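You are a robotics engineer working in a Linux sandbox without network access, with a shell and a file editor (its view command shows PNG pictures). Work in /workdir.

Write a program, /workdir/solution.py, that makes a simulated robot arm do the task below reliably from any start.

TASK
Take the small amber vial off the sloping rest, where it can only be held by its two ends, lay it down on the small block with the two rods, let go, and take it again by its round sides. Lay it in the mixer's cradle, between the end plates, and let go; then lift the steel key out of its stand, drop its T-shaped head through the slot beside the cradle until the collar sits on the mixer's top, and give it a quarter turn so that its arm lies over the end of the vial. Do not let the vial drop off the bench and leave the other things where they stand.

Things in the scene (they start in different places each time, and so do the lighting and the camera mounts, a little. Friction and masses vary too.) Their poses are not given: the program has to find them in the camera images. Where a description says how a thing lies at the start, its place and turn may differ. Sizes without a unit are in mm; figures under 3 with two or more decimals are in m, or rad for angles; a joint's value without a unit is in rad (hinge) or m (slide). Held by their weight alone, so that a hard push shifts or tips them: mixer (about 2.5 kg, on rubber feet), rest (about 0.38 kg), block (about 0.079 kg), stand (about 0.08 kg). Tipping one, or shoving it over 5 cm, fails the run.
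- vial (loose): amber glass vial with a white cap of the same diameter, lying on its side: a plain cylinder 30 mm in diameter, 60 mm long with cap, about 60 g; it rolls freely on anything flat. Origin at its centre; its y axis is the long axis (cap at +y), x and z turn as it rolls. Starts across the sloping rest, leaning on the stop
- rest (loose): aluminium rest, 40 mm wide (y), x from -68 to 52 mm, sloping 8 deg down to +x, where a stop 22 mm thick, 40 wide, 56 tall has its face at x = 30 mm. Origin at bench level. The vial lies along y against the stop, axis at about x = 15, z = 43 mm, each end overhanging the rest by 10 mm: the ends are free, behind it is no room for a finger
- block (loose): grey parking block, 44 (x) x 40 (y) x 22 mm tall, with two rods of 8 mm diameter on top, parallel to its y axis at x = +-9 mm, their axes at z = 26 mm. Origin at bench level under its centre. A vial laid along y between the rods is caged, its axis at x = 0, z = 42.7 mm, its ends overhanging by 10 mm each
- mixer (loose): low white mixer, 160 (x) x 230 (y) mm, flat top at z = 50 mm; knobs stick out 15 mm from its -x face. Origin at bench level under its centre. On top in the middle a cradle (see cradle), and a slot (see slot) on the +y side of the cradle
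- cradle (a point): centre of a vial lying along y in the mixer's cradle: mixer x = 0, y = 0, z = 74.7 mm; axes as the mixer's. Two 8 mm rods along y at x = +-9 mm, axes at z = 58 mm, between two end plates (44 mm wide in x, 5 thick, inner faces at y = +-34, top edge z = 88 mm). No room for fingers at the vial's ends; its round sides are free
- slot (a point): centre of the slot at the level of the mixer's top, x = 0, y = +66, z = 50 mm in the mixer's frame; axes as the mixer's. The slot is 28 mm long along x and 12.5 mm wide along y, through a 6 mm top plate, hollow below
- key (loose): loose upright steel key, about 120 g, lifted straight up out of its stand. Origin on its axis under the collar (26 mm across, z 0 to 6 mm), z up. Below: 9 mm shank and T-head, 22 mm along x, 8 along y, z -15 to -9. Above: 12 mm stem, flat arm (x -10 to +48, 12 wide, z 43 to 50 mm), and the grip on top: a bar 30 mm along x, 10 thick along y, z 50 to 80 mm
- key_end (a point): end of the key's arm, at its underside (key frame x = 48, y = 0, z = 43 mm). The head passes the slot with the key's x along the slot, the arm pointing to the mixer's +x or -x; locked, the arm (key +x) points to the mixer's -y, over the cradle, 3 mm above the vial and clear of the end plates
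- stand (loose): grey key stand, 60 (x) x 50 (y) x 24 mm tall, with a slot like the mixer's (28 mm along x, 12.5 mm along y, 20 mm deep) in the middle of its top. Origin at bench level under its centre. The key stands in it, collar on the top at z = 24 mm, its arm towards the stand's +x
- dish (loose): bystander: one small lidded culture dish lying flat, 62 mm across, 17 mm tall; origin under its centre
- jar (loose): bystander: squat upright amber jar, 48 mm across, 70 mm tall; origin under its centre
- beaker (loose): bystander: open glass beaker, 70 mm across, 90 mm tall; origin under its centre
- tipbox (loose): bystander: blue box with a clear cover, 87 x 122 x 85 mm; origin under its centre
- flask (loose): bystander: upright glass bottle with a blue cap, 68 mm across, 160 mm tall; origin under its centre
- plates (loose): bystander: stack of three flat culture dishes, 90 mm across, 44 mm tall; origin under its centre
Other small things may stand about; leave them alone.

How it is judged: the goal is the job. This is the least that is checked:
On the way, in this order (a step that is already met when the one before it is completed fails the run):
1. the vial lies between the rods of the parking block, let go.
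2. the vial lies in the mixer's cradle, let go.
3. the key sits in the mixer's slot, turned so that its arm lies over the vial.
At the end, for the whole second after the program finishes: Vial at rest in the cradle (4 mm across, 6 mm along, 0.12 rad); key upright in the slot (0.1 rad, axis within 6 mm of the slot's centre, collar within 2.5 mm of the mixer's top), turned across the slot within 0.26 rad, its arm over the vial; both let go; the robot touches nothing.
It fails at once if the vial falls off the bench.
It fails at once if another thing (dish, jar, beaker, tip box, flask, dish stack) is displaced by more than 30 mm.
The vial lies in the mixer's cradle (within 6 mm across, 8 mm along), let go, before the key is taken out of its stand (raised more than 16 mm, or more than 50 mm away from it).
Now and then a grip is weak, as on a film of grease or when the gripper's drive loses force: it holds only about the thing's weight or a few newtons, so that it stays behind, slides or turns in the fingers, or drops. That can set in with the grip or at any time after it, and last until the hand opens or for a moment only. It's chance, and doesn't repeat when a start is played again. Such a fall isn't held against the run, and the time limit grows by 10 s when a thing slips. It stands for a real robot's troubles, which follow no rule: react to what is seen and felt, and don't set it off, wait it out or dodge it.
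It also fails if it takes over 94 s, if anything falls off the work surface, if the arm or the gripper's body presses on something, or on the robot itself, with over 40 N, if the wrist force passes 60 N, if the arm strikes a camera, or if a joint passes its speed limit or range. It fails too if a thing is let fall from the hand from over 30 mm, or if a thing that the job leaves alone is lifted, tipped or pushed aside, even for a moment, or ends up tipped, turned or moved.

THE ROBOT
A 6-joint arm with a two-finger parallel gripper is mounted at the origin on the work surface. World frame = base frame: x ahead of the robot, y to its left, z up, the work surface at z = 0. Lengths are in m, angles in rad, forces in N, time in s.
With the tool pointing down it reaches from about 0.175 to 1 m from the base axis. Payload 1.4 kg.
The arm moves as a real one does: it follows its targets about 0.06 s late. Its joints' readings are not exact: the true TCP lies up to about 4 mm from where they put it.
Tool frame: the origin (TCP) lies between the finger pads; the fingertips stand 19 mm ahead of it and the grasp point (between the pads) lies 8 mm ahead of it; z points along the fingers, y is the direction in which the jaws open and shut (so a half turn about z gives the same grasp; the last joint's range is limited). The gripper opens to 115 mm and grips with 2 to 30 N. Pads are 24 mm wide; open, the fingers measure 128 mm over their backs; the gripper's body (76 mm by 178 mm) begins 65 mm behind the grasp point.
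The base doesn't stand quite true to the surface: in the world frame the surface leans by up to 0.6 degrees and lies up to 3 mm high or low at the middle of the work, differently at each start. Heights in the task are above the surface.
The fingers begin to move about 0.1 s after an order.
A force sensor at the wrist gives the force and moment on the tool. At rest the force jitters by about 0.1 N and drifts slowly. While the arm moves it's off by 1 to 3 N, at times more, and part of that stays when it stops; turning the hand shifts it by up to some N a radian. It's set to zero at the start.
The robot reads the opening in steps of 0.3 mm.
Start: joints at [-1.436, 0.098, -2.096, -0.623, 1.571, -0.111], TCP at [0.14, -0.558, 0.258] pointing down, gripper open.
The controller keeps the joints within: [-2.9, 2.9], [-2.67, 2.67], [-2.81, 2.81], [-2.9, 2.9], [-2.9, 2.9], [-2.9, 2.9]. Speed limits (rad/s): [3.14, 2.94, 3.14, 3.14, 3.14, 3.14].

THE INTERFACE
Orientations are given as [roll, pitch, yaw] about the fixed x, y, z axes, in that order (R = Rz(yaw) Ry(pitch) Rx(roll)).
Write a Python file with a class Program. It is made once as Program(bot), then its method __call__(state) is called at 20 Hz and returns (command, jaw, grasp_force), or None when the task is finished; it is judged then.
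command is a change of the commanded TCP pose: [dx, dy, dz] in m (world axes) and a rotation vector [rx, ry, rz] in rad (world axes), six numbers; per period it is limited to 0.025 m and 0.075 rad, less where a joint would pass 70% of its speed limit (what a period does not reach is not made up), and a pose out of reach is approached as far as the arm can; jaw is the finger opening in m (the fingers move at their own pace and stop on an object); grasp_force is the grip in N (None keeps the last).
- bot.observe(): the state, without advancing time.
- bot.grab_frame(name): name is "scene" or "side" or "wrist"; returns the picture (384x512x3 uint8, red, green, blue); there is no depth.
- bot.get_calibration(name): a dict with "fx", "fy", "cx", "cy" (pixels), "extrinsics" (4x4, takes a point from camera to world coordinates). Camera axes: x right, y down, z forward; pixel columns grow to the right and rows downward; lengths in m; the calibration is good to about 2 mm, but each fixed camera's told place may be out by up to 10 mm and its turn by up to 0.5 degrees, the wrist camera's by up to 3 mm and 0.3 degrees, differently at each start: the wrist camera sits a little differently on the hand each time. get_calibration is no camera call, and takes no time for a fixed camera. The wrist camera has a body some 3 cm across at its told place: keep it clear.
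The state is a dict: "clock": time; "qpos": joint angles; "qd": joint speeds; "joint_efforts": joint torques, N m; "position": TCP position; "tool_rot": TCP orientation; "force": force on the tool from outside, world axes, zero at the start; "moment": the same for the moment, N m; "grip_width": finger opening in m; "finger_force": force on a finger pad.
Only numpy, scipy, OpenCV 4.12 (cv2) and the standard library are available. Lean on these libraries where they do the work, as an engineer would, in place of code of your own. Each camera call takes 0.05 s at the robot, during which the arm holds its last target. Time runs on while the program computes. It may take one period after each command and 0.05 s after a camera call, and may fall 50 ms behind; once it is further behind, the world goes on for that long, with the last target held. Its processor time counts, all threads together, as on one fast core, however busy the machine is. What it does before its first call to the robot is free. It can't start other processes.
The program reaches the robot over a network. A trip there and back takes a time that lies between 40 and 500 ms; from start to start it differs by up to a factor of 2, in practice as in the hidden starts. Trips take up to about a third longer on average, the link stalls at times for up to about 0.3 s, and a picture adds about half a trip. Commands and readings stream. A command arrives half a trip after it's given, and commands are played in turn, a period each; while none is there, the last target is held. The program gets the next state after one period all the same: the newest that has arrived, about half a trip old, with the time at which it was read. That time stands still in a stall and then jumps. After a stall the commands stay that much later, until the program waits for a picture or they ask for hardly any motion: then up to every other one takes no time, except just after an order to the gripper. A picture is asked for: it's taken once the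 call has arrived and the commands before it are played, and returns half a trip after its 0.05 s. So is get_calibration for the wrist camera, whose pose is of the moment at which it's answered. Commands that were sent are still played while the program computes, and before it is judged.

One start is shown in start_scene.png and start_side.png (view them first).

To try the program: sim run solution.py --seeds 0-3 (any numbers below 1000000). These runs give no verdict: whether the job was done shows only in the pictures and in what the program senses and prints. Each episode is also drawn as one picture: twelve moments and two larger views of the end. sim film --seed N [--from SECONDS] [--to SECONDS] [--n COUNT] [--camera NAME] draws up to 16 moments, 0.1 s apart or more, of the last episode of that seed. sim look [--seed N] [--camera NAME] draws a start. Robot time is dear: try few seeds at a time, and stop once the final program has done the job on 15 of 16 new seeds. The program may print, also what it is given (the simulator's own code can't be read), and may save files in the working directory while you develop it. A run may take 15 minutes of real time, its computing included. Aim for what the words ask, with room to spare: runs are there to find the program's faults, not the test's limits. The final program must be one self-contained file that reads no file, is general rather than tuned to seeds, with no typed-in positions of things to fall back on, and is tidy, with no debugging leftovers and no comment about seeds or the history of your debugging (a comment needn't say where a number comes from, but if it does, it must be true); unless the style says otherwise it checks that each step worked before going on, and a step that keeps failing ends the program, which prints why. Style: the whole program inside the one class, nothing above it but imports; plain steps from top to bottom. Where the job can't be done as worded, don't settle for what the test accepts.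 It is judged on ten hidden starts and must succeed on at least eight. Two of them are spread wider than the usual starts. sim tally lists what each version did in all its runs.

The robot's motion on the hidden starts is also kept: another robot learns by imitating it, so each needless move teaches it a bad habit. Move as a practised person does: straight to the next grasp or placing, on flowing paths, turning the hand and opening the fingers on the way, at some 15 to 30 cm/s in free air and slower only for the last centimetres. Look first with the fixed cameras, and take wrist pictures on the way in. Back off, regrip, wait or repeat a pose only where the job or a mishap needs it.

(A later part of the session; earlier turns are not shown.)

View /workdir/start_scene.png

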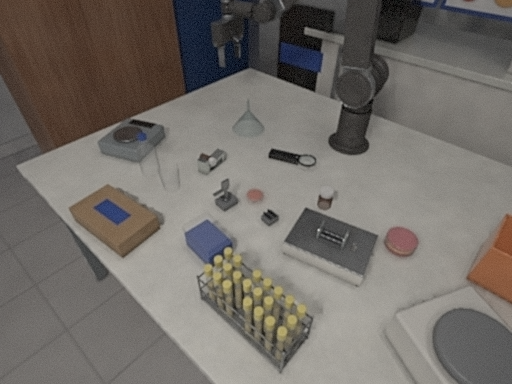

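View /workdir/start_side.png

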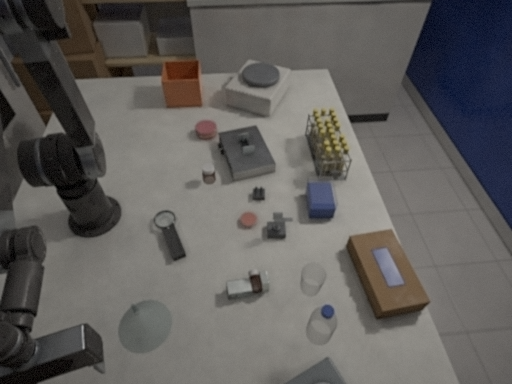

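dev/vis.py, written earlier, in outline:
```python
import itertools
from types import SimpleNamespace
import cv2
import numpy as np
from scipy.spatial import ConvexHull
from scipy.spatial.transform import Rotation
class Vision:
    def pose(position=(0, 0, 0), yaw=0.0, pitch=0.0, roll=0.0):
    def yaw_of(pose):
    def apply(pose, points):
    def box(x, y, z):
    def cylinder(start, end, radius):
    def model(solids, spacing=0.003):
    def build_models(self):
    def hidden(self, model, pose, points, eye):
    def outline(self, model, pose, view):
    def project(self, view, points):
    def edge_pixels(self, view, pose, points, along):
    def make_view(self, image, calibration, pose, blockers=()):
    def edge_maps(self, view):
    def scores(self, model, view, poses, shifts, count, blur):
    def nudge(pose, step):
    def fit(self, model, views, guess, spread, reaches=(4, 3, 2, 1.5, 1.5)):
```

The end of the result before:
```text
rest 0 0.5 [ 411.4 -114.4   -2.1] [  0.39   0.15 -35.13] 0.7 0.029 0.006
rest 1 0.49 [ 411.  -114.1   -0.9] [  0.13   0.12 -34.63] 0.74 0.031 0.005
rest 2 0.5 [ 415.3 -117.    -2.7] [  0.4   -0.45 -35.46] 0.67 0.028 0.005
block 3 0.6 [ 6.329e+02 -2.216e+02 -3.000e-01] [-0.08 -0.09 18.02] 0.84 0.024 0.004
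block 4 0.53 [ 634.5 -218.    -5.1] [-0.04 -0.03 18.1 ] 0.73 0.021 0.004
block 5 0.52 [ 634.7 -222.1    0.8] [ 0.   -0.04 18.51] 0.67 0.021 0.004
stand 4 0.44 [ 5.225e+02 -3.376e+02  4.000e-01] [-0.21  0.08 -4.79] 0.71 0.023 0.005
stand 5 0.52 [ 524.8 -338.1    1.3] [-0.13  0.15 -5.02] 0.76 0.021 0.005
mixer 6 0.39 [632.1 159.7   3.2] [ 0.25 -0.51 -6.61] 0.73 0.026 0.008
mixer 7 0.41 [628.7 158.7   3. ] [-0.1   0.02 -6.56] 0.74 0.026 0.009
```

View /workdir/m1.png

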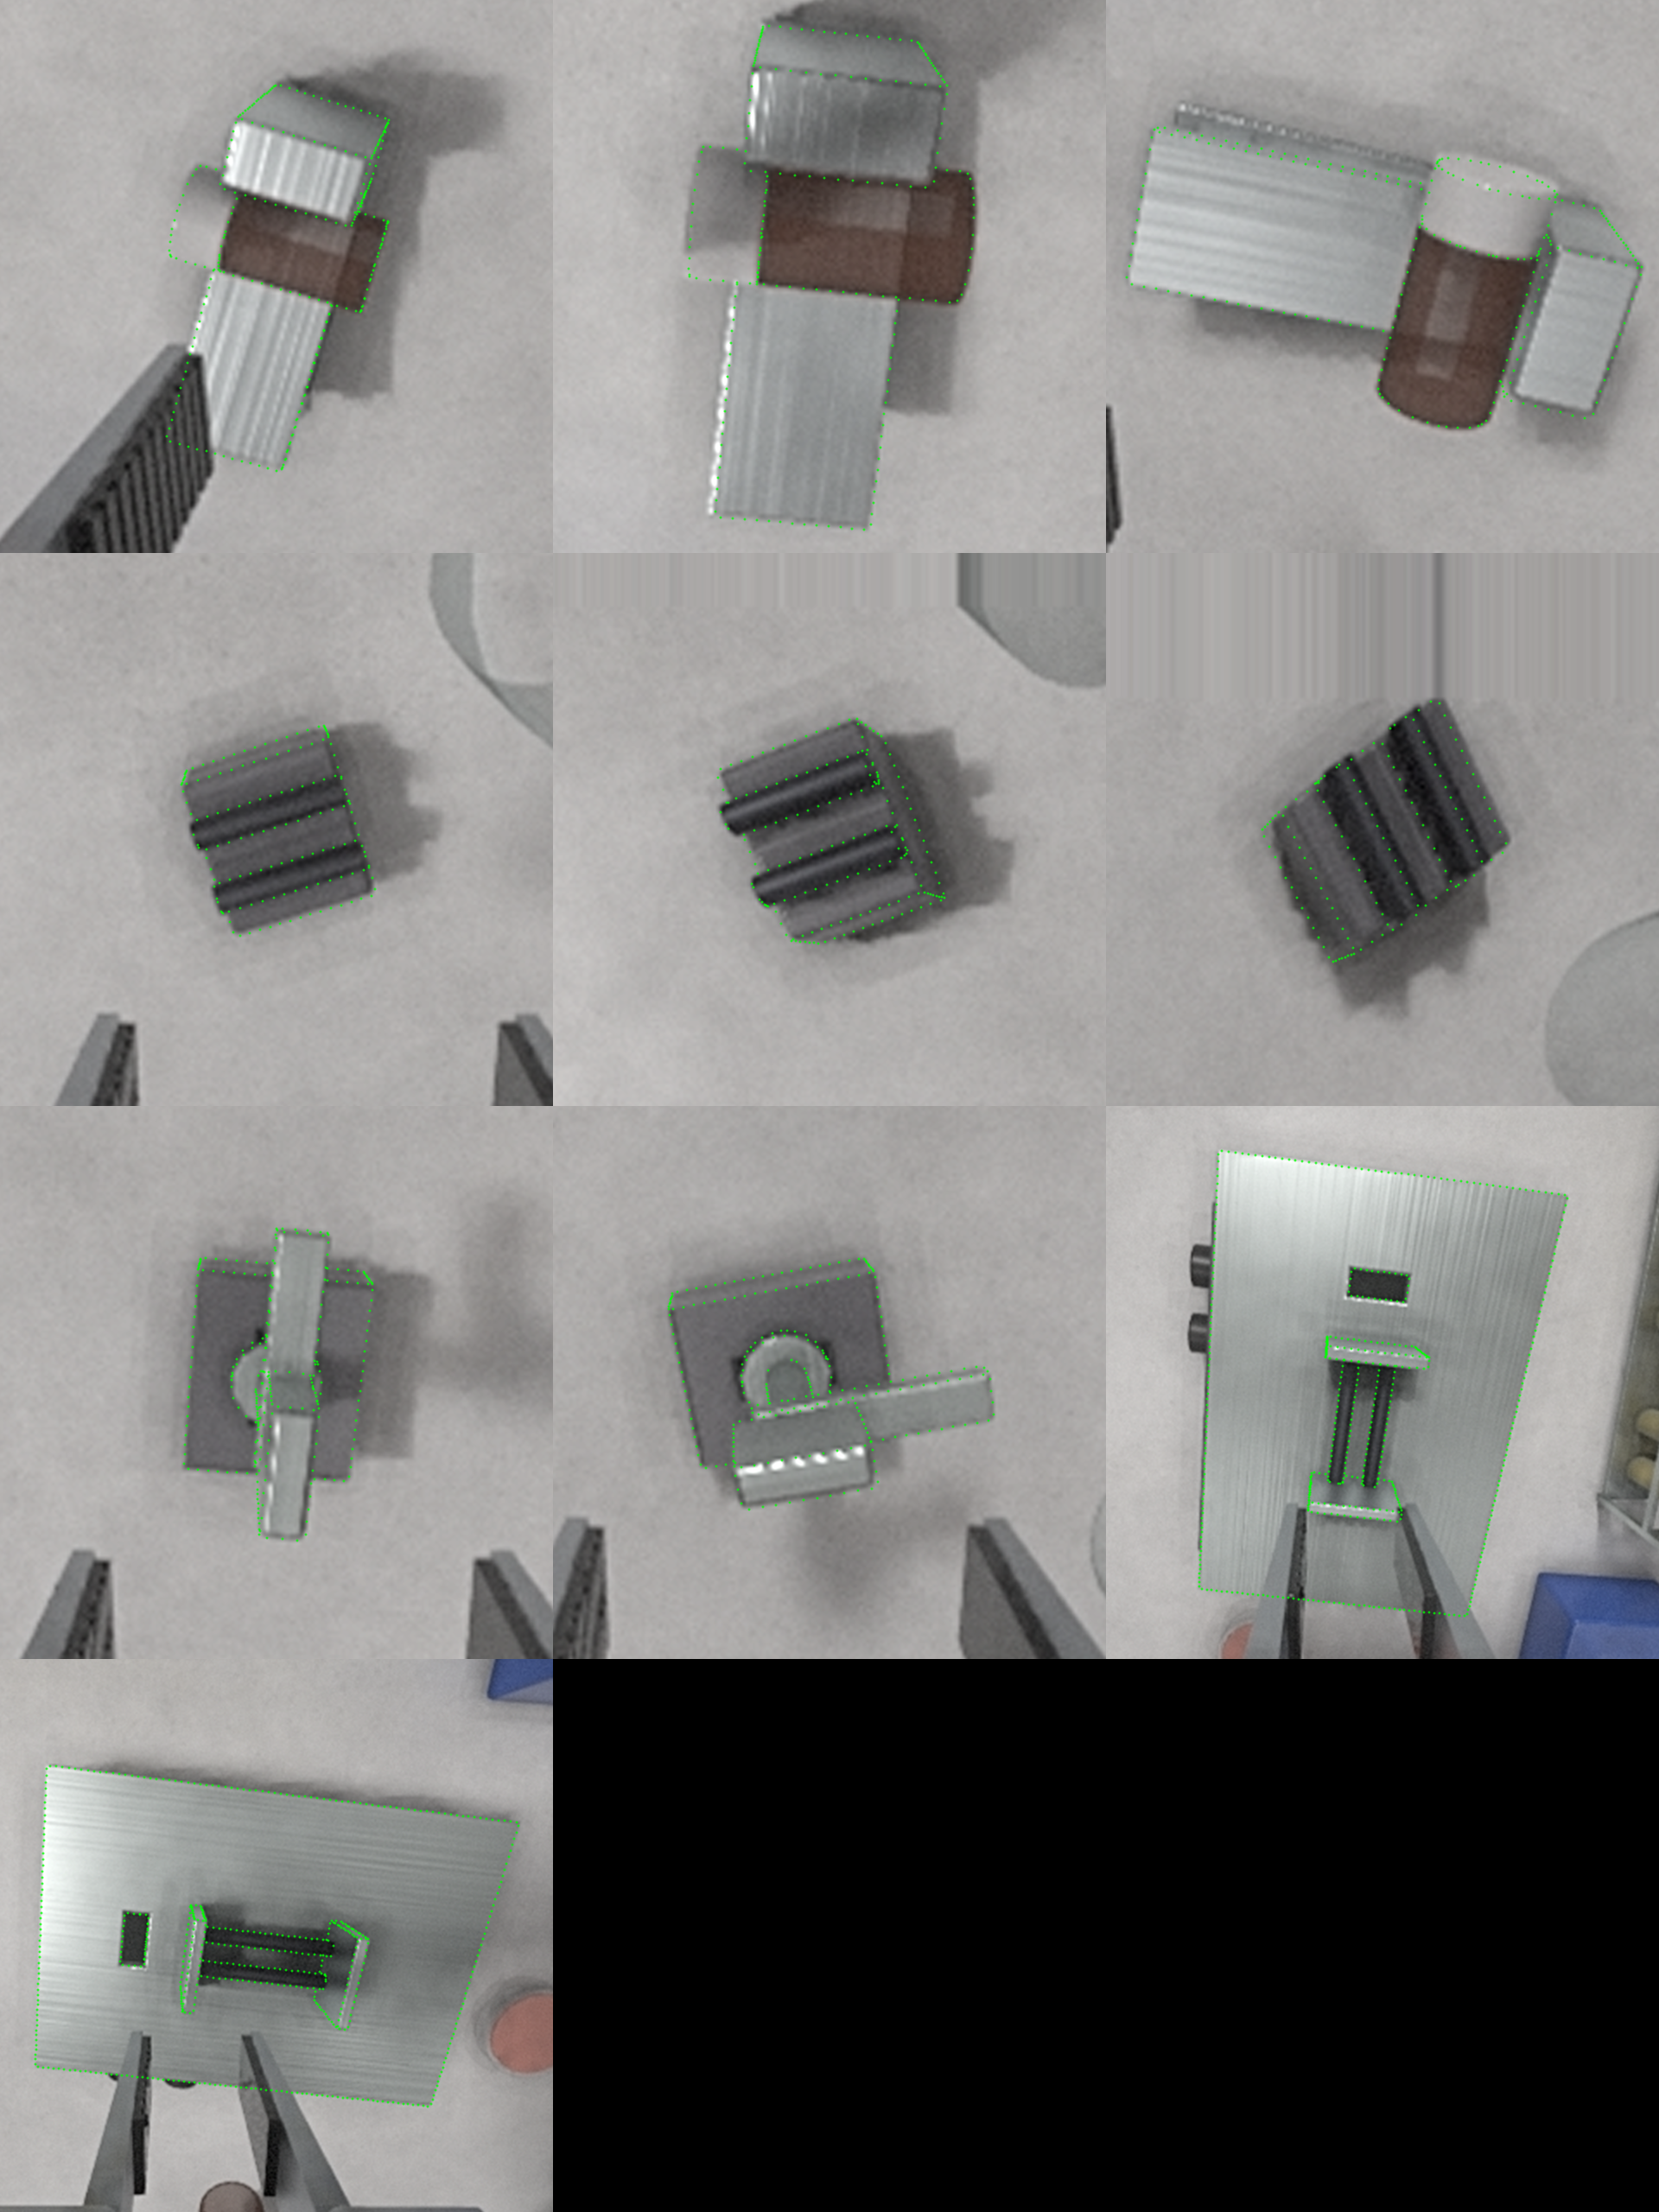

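```bash
cd /workdir; cat > dev/t2.py <<'E'
import sys;sys.path.insert(0,'dev')
from vis import *
import pickle,time
V=Vision();V.build_models()
def T(st): return V.pose(st['position'],*st['tool_rot'][::-1])
def hit(view,u,v,axis,val):
    r=view.pose[:3,:3]@np.linalg.solve(view.lens,[u,v,1]);return (1000*(view.pose[:3,3]+r*(val-view.pose[axis,3])/r[axis])).round(1)
out=[];res=[]
ims=[]
for s in range(32):
    d=pickle.load(open('data/start_%d.pkl'%s,'rb'));im,c=d['wrist'];st=d['state']
    view=V.make_view(im,c,np.linalg.inv(T(st))@c['extrinsics'])
    w=st['grip_width']*500
    m=V.model([V.box((-12,12),(k*w,k*(w+3)),(-19,19)) for k in (-1,1)],0.001)
    g=np.arange(-.004,.0041,.0005);sh=np.array([(a,b,c) for a in g for b in g for c in g[::2]])
    S=V.scores(m,view,[np.eye(4)],sh,150,1.0)[0]
    F,q=V.fit(m,[view],V.pose(sh[S.argmax()]),[.003]*3+[.003]*3,(2,1.5,1.5,1))
    res.append(np.r_[F[:3,3]*1000,Rotation.from_matrix(F[:3,:3]).as_rotvec()*57.3,q]);print(s,res[-1].round(2))
    if s<3:
        a=draw(V,view,[(m,F)],7); out.append(np.hstack([a[220*7:350*7,100*7:200*7],a[220*7:350*7,350*7:450*7]]))
print(np.mean(res,0),np.std(res,0))
cv2.imwrite('m1.png',np.vstack(out[:2]))
E
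OMP_NUM_THREADS=1 python3 dev/t2.py
```

View /workdir/m1.png

```text
0 [-2.64  0.17 -2.51 -0.13  0.02  0.14  0.46]
1 [-2.53 -1.39 -4.61  0.05 -0.01 -0.08  0.48]
2 [-3.02 -0.25 -1.62 -0.12  0.01  0.14  0.44]
3 [-0.97 -0.75 -2.71 -0.18 -0.    0.2   0.52]
4 [-0.76  0.68 -1.9   0.06  0.01 -0.13  0.52]
5 [ 2.45  0.21 -0.42 -0.07 -0.    0.02  0.52]
6 [-2.31  0.58 -3.95  0.06 -0.01 -0.14  0.5 ]
7 [ 0.56 -1.23 -2.59 -0.01 -0.02 -0.04  0.51]
8 [-1.18 -1.97 -3.59 -0.03 -0.01  0.01  0.45]
9 [ 0.35  0.76 -2.49 -0.03 -0.01 -0.05  0.47]
10 [-2.92 -2.76 -0.53 -0.13 -0.01  0.16  0.51]
11 [-3.61  1.49 -3.48 -0.02 -0.   -0.02  0.51]
12 [ 1.4  -0.46 -2.45 -0.02 -0.    0.13  0.49]
13 [ 0.28  1.07 -3.08 -0.03 -0.01 -0.02  0.47]
14 [-2.57 -0.14 -2.14 -0.13 -0.    0.16  0.46]
15 [-0.67 -3.53 -3.27 -0.15 -0.01  0.19  0.44]
16 [-2.53 -1.15 -3.33 -0.15  0.01  0.18  0.43]
17 [ 2.47 -0.95 -3.64 -0.06 -0.01  0.05  0.5 ]
18 [-4.03  0.32 -2.99  0.   -0.01  0.05  0.55]
19 [-0.43 -2.03 -1.63 -0.05 -0.    0.01  0.44]
20 [ 0.6  -0.35 -2.81  0.01 -0.02 -0.06  0.5 ]
21 [-0.24 -0.74 -2.8  -0.14 -0.    0.2   0.49]
22 [-2.37 -0.42 -1.04 -0.12  0.    0.15  0.48]
23 [-2.64 -0.23 -4.26 -0.04 -0.    0.    0.51]
24 [ 1.11 -3.08 -0.66 -0.14 -0.01  0.19  0.5 ]
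25 [-2.43 -2.88 -2.56 -0.05 -0.    0.06  0.49]
26 [-4.67 -0.72 -3.83 -0.06 -0.02  0.06  0.51]
27 [ 0.59  1.37 -0.86 -0.04  0.01 -0.03  0.5 ]
28 [ 1.27 -1.16 -3.41 -0.08  0.    0.17  0.46]
29 [-2.91 -0.48 -3.25 -0.09 -0.01  0.12  0.49]
30 [-2.67  0.51 -2.83  0.02 -0.02 -0.01  0.44]
31 [ 1.95  1.66 -2.23 -0.06 -0.02  0.05  0.51]
[-1.09616737 -0.55854522 -2.60737844 -0.06004318 -0.00525311  0.05790498
  0.48627482] [1.94988286 1.31378015 1.07053412 0.06463497 0.00886312 0.10022623
 0.02893624]
```

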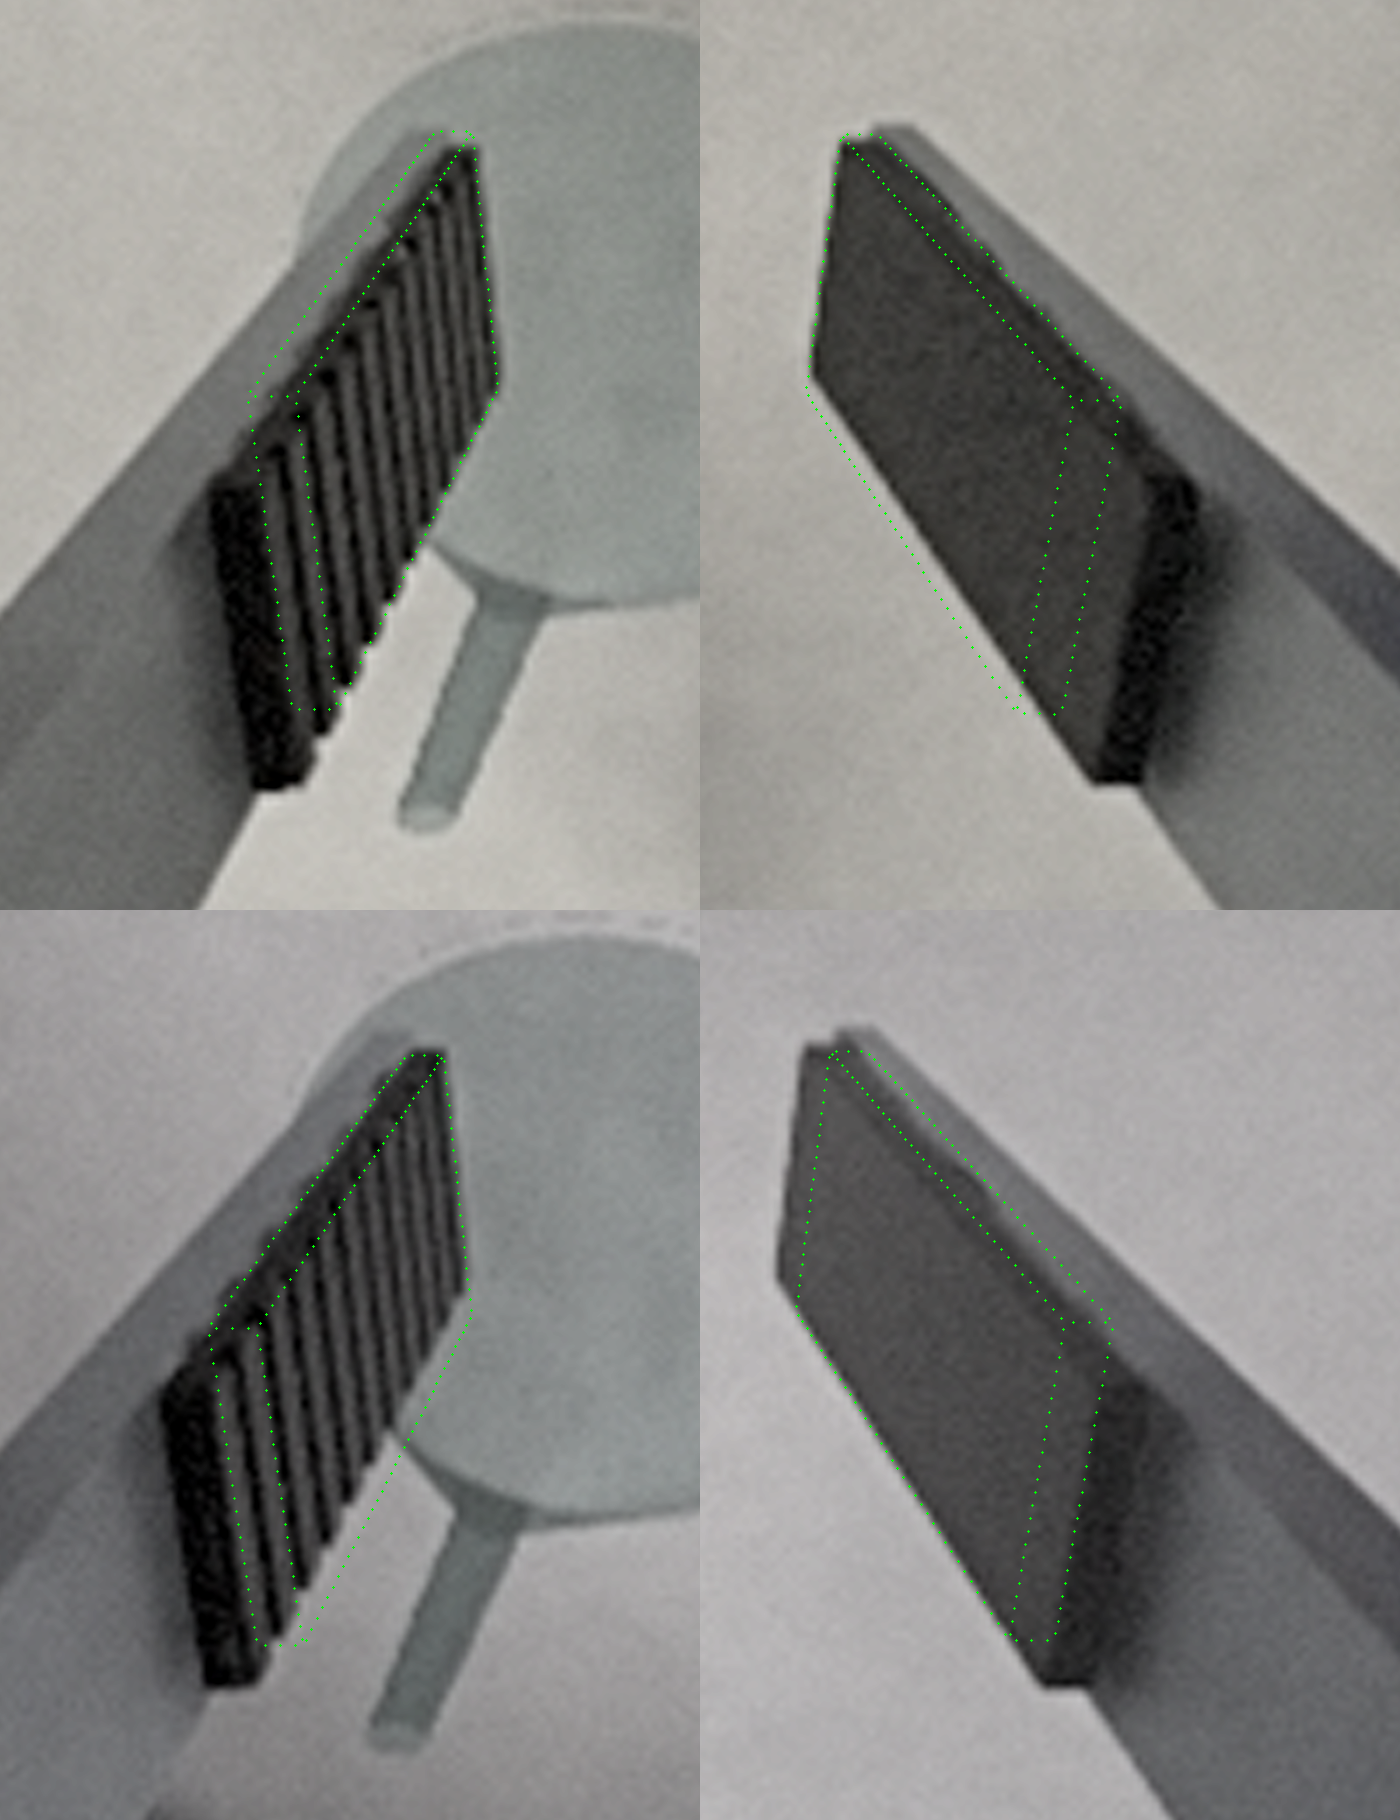

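```bash
cd /workdir; cat > dev/t3.py <<'E'
import sys;sys.path.insert(0,'dev')
from vis import *
import pickle,time
V=Vision()
def T(st): return V.pose(st['position'],*st['tool_rot'][::-1])
D=[pickle.load(open('data/start_%d.pkl'%s,'rb')) for s in range(32)]
vs=[V.make_view(d['wrist'][0],d['wrist'][1],np.linalg.inv(T(d['state']))@d['wrist'][1]['extrinsics']) for d in D]
print([d['state']['grip_width'] for d in D[:8]]); print(np.std([v.pose for v in vs],0).max(), vs[0].lens)
# free-parameter fit of pad geometry: mean offset + residual quality
from scipy.optimize import minimize
w=57.6
def run(hw,tip,heel,th,verbose=False):
    m=V.model([V.box((-hw,hw),(k*w,k*(w+th)),(heel,tip)) for k in (-1,1)],0.001)
    res=[]
    for view in vs:
        g=np.arange(-.0045,.0046,.00075);sh=np.array([(a,b,c) for a in g for b in g for c in g])
        S=V.scores(m,view,[np.eye(4)],sh,150,1.0)[0]
        F,q=V.fit(m,[view],V.pose(sh[S.argmax()]),[.003]*3+[.003]*3,(2,1.5,1.5,1))
        res.append(np.r_[F[:3,3]*1000,Rotation.from_matrix(F[:3,:3]).as_rotvec()*57.3,q])
    print(hw,tip,heel,th,np.mean(res,0).round(2),np.std(res,0).round(2))
    return m,F,res
view=vs[0]
def hit(u,v,val):
    r=view.pose[:3,:3]@np.linalg.solve(view.lens,[u,v,1]);return (1000*(view.pose[:3,3]+r*(val-view.pose[1,3])/r[1])).round(1)
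for u,v in [(476,148),(497,392),(306,783),(258,487)]: print(hit((u+.5)/7-.5+100,(v+.5)/7-.5+220,-.0576))
for u,v in [(842,143),(810,375),(1097,783),(1152,483)]: print(hit((u-700+.5)/7-.5+350,(v+.5)/7-.5+220,.0576))
for hw in (10.5,11,11.5,12):
  for heel in (-26,-27,-28,-29): run(hw,18.5,heel,3)
E
OMP_NUM_THREADS=1 python3 dev/t3.py
```

```text
[0.11520399999999999, 0.11520399999999999, 0.11520399999999999, 0.11520399999999999, 0.11520399999999999, 0.11520399999999999, 0.11520399999999999, 0.11520399999999999]
3.323099925450341e-05 [[284.27921851   0.         254.2262054 ]
 [  0.         284.27921851 196.98647512]
 [  0.           0.           1.        ]]
[  7.4 -57.6  17.9]
[-15.1 -57.6  17. ]
[-15.4 -57.6 -26.9]
[  7.2 -57.6 -27.6]
[ 8.9 57.6 15.3]
[-12.6  57.6  15.5]
[-11.5  57.6 -31.3]
[  9.7  57.6 -31. ]
10.5 18.5 -26 3 [-1.25 -0.21 -3.35 -0.09 -0.02  0.14  0.73] [1.29 1.19 1.25 0.03 0.01 0.06 0.05]
10.5 18.5 -27 3 [-1.25 -0.23 -2.34 -0.03 -0.02  0.12  0.76] [1.29 1.19 1.25 0.04 0.01 0.06 0.05]
10.5 18.5 -28 3 [-1.26 -0.28 -1.37  0.05 -0.02  0.1   0.78] [1.29 1.2  1.26 0.05 0.01 0.06 0.05]
10.5 18.5 -29 3 [-1.27 -0.24 -0.47 -0.03 -0.03  0.12  0.76] [1.29 1.2  1.27 0.05 0.01 0.06 0.05]
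11 18.5 -26 3 [-1.42 -0.21 -3.27 -0.09 -0.    0.1   0.72] [1.31 1.2  1.24 0.02 0.02 0.06 0.04]
11 18.5 -27 3 [-1.43 -0.25 -2.26 -0.02  0.    0.07  0.75] [1.31 1.21 1.26 0.04 0.02 0.06 0.04]
11 18.5 -28 3 [-1.46 -0.28 -1.33  0.07 -0.    0.04  0.76] [1.31 1.21 1.26 0.04 0.02 0.06 0.04]
11 18.5 -29 3 [-1.47 -0.23 -0.44 -0.03 -0.01  0.07  0.74] [1.31 1.21 1.27 0.04 0.02 0.06 0.04]
11.5 18.5 -26 3 [-1.73 -0.22 -3.17 -0.06  0.   -0.02  0.61] [1.41 1.27 1.34 0.03 0.02 0.05 0.04]
11.5 18.5 -27 3 [-1.7  -0.23 -2.25  0.    0.   -0.01  0.63] [1.47 1.23 1.3  0.04 0.01 0.08 0.04]
11.5 18.5 -28 3 [-1.79 -0.23 -1.35  0.1  -0.   -0.05  0.65] [1.44 1.23 1.27 0.03 0.01 0.07 0.04]
11.5 18.5 -29 3 [-1.73 -0.18 -0.45 -0.   -0.01 -0.01  0.63] [1.46 1.21 1.26 0.04 0.02 0.08 0.04]
12 18.5 -26 3 [ 0.02 -0.25 -3.27 -0.1  -0.01  0.15  0.54] [1.7  1.25 1.28 0.02 0.01 0.05 0.04]
12 18.5 -27 3 [-0.58 -0.23 -2.3  -0.02 -0.01  0.08  0.56] [2.04 1.22 1.24 0.04 0.01 0.11 0.04]
12 18.5 -28 3 [-0.47 -0.27 -1.37  0.07 -0.01  0.07  0.57] [2.04 1.22 1.25 0.05 0.01 0.12 0.04]
12 18.5 -29 3 [ 0.08 -0.24 -0.46 -0.03 -0.01  0.14  0.56] [1.65 1.21 1.25 0.04 0.01 0.06 0.03]
```

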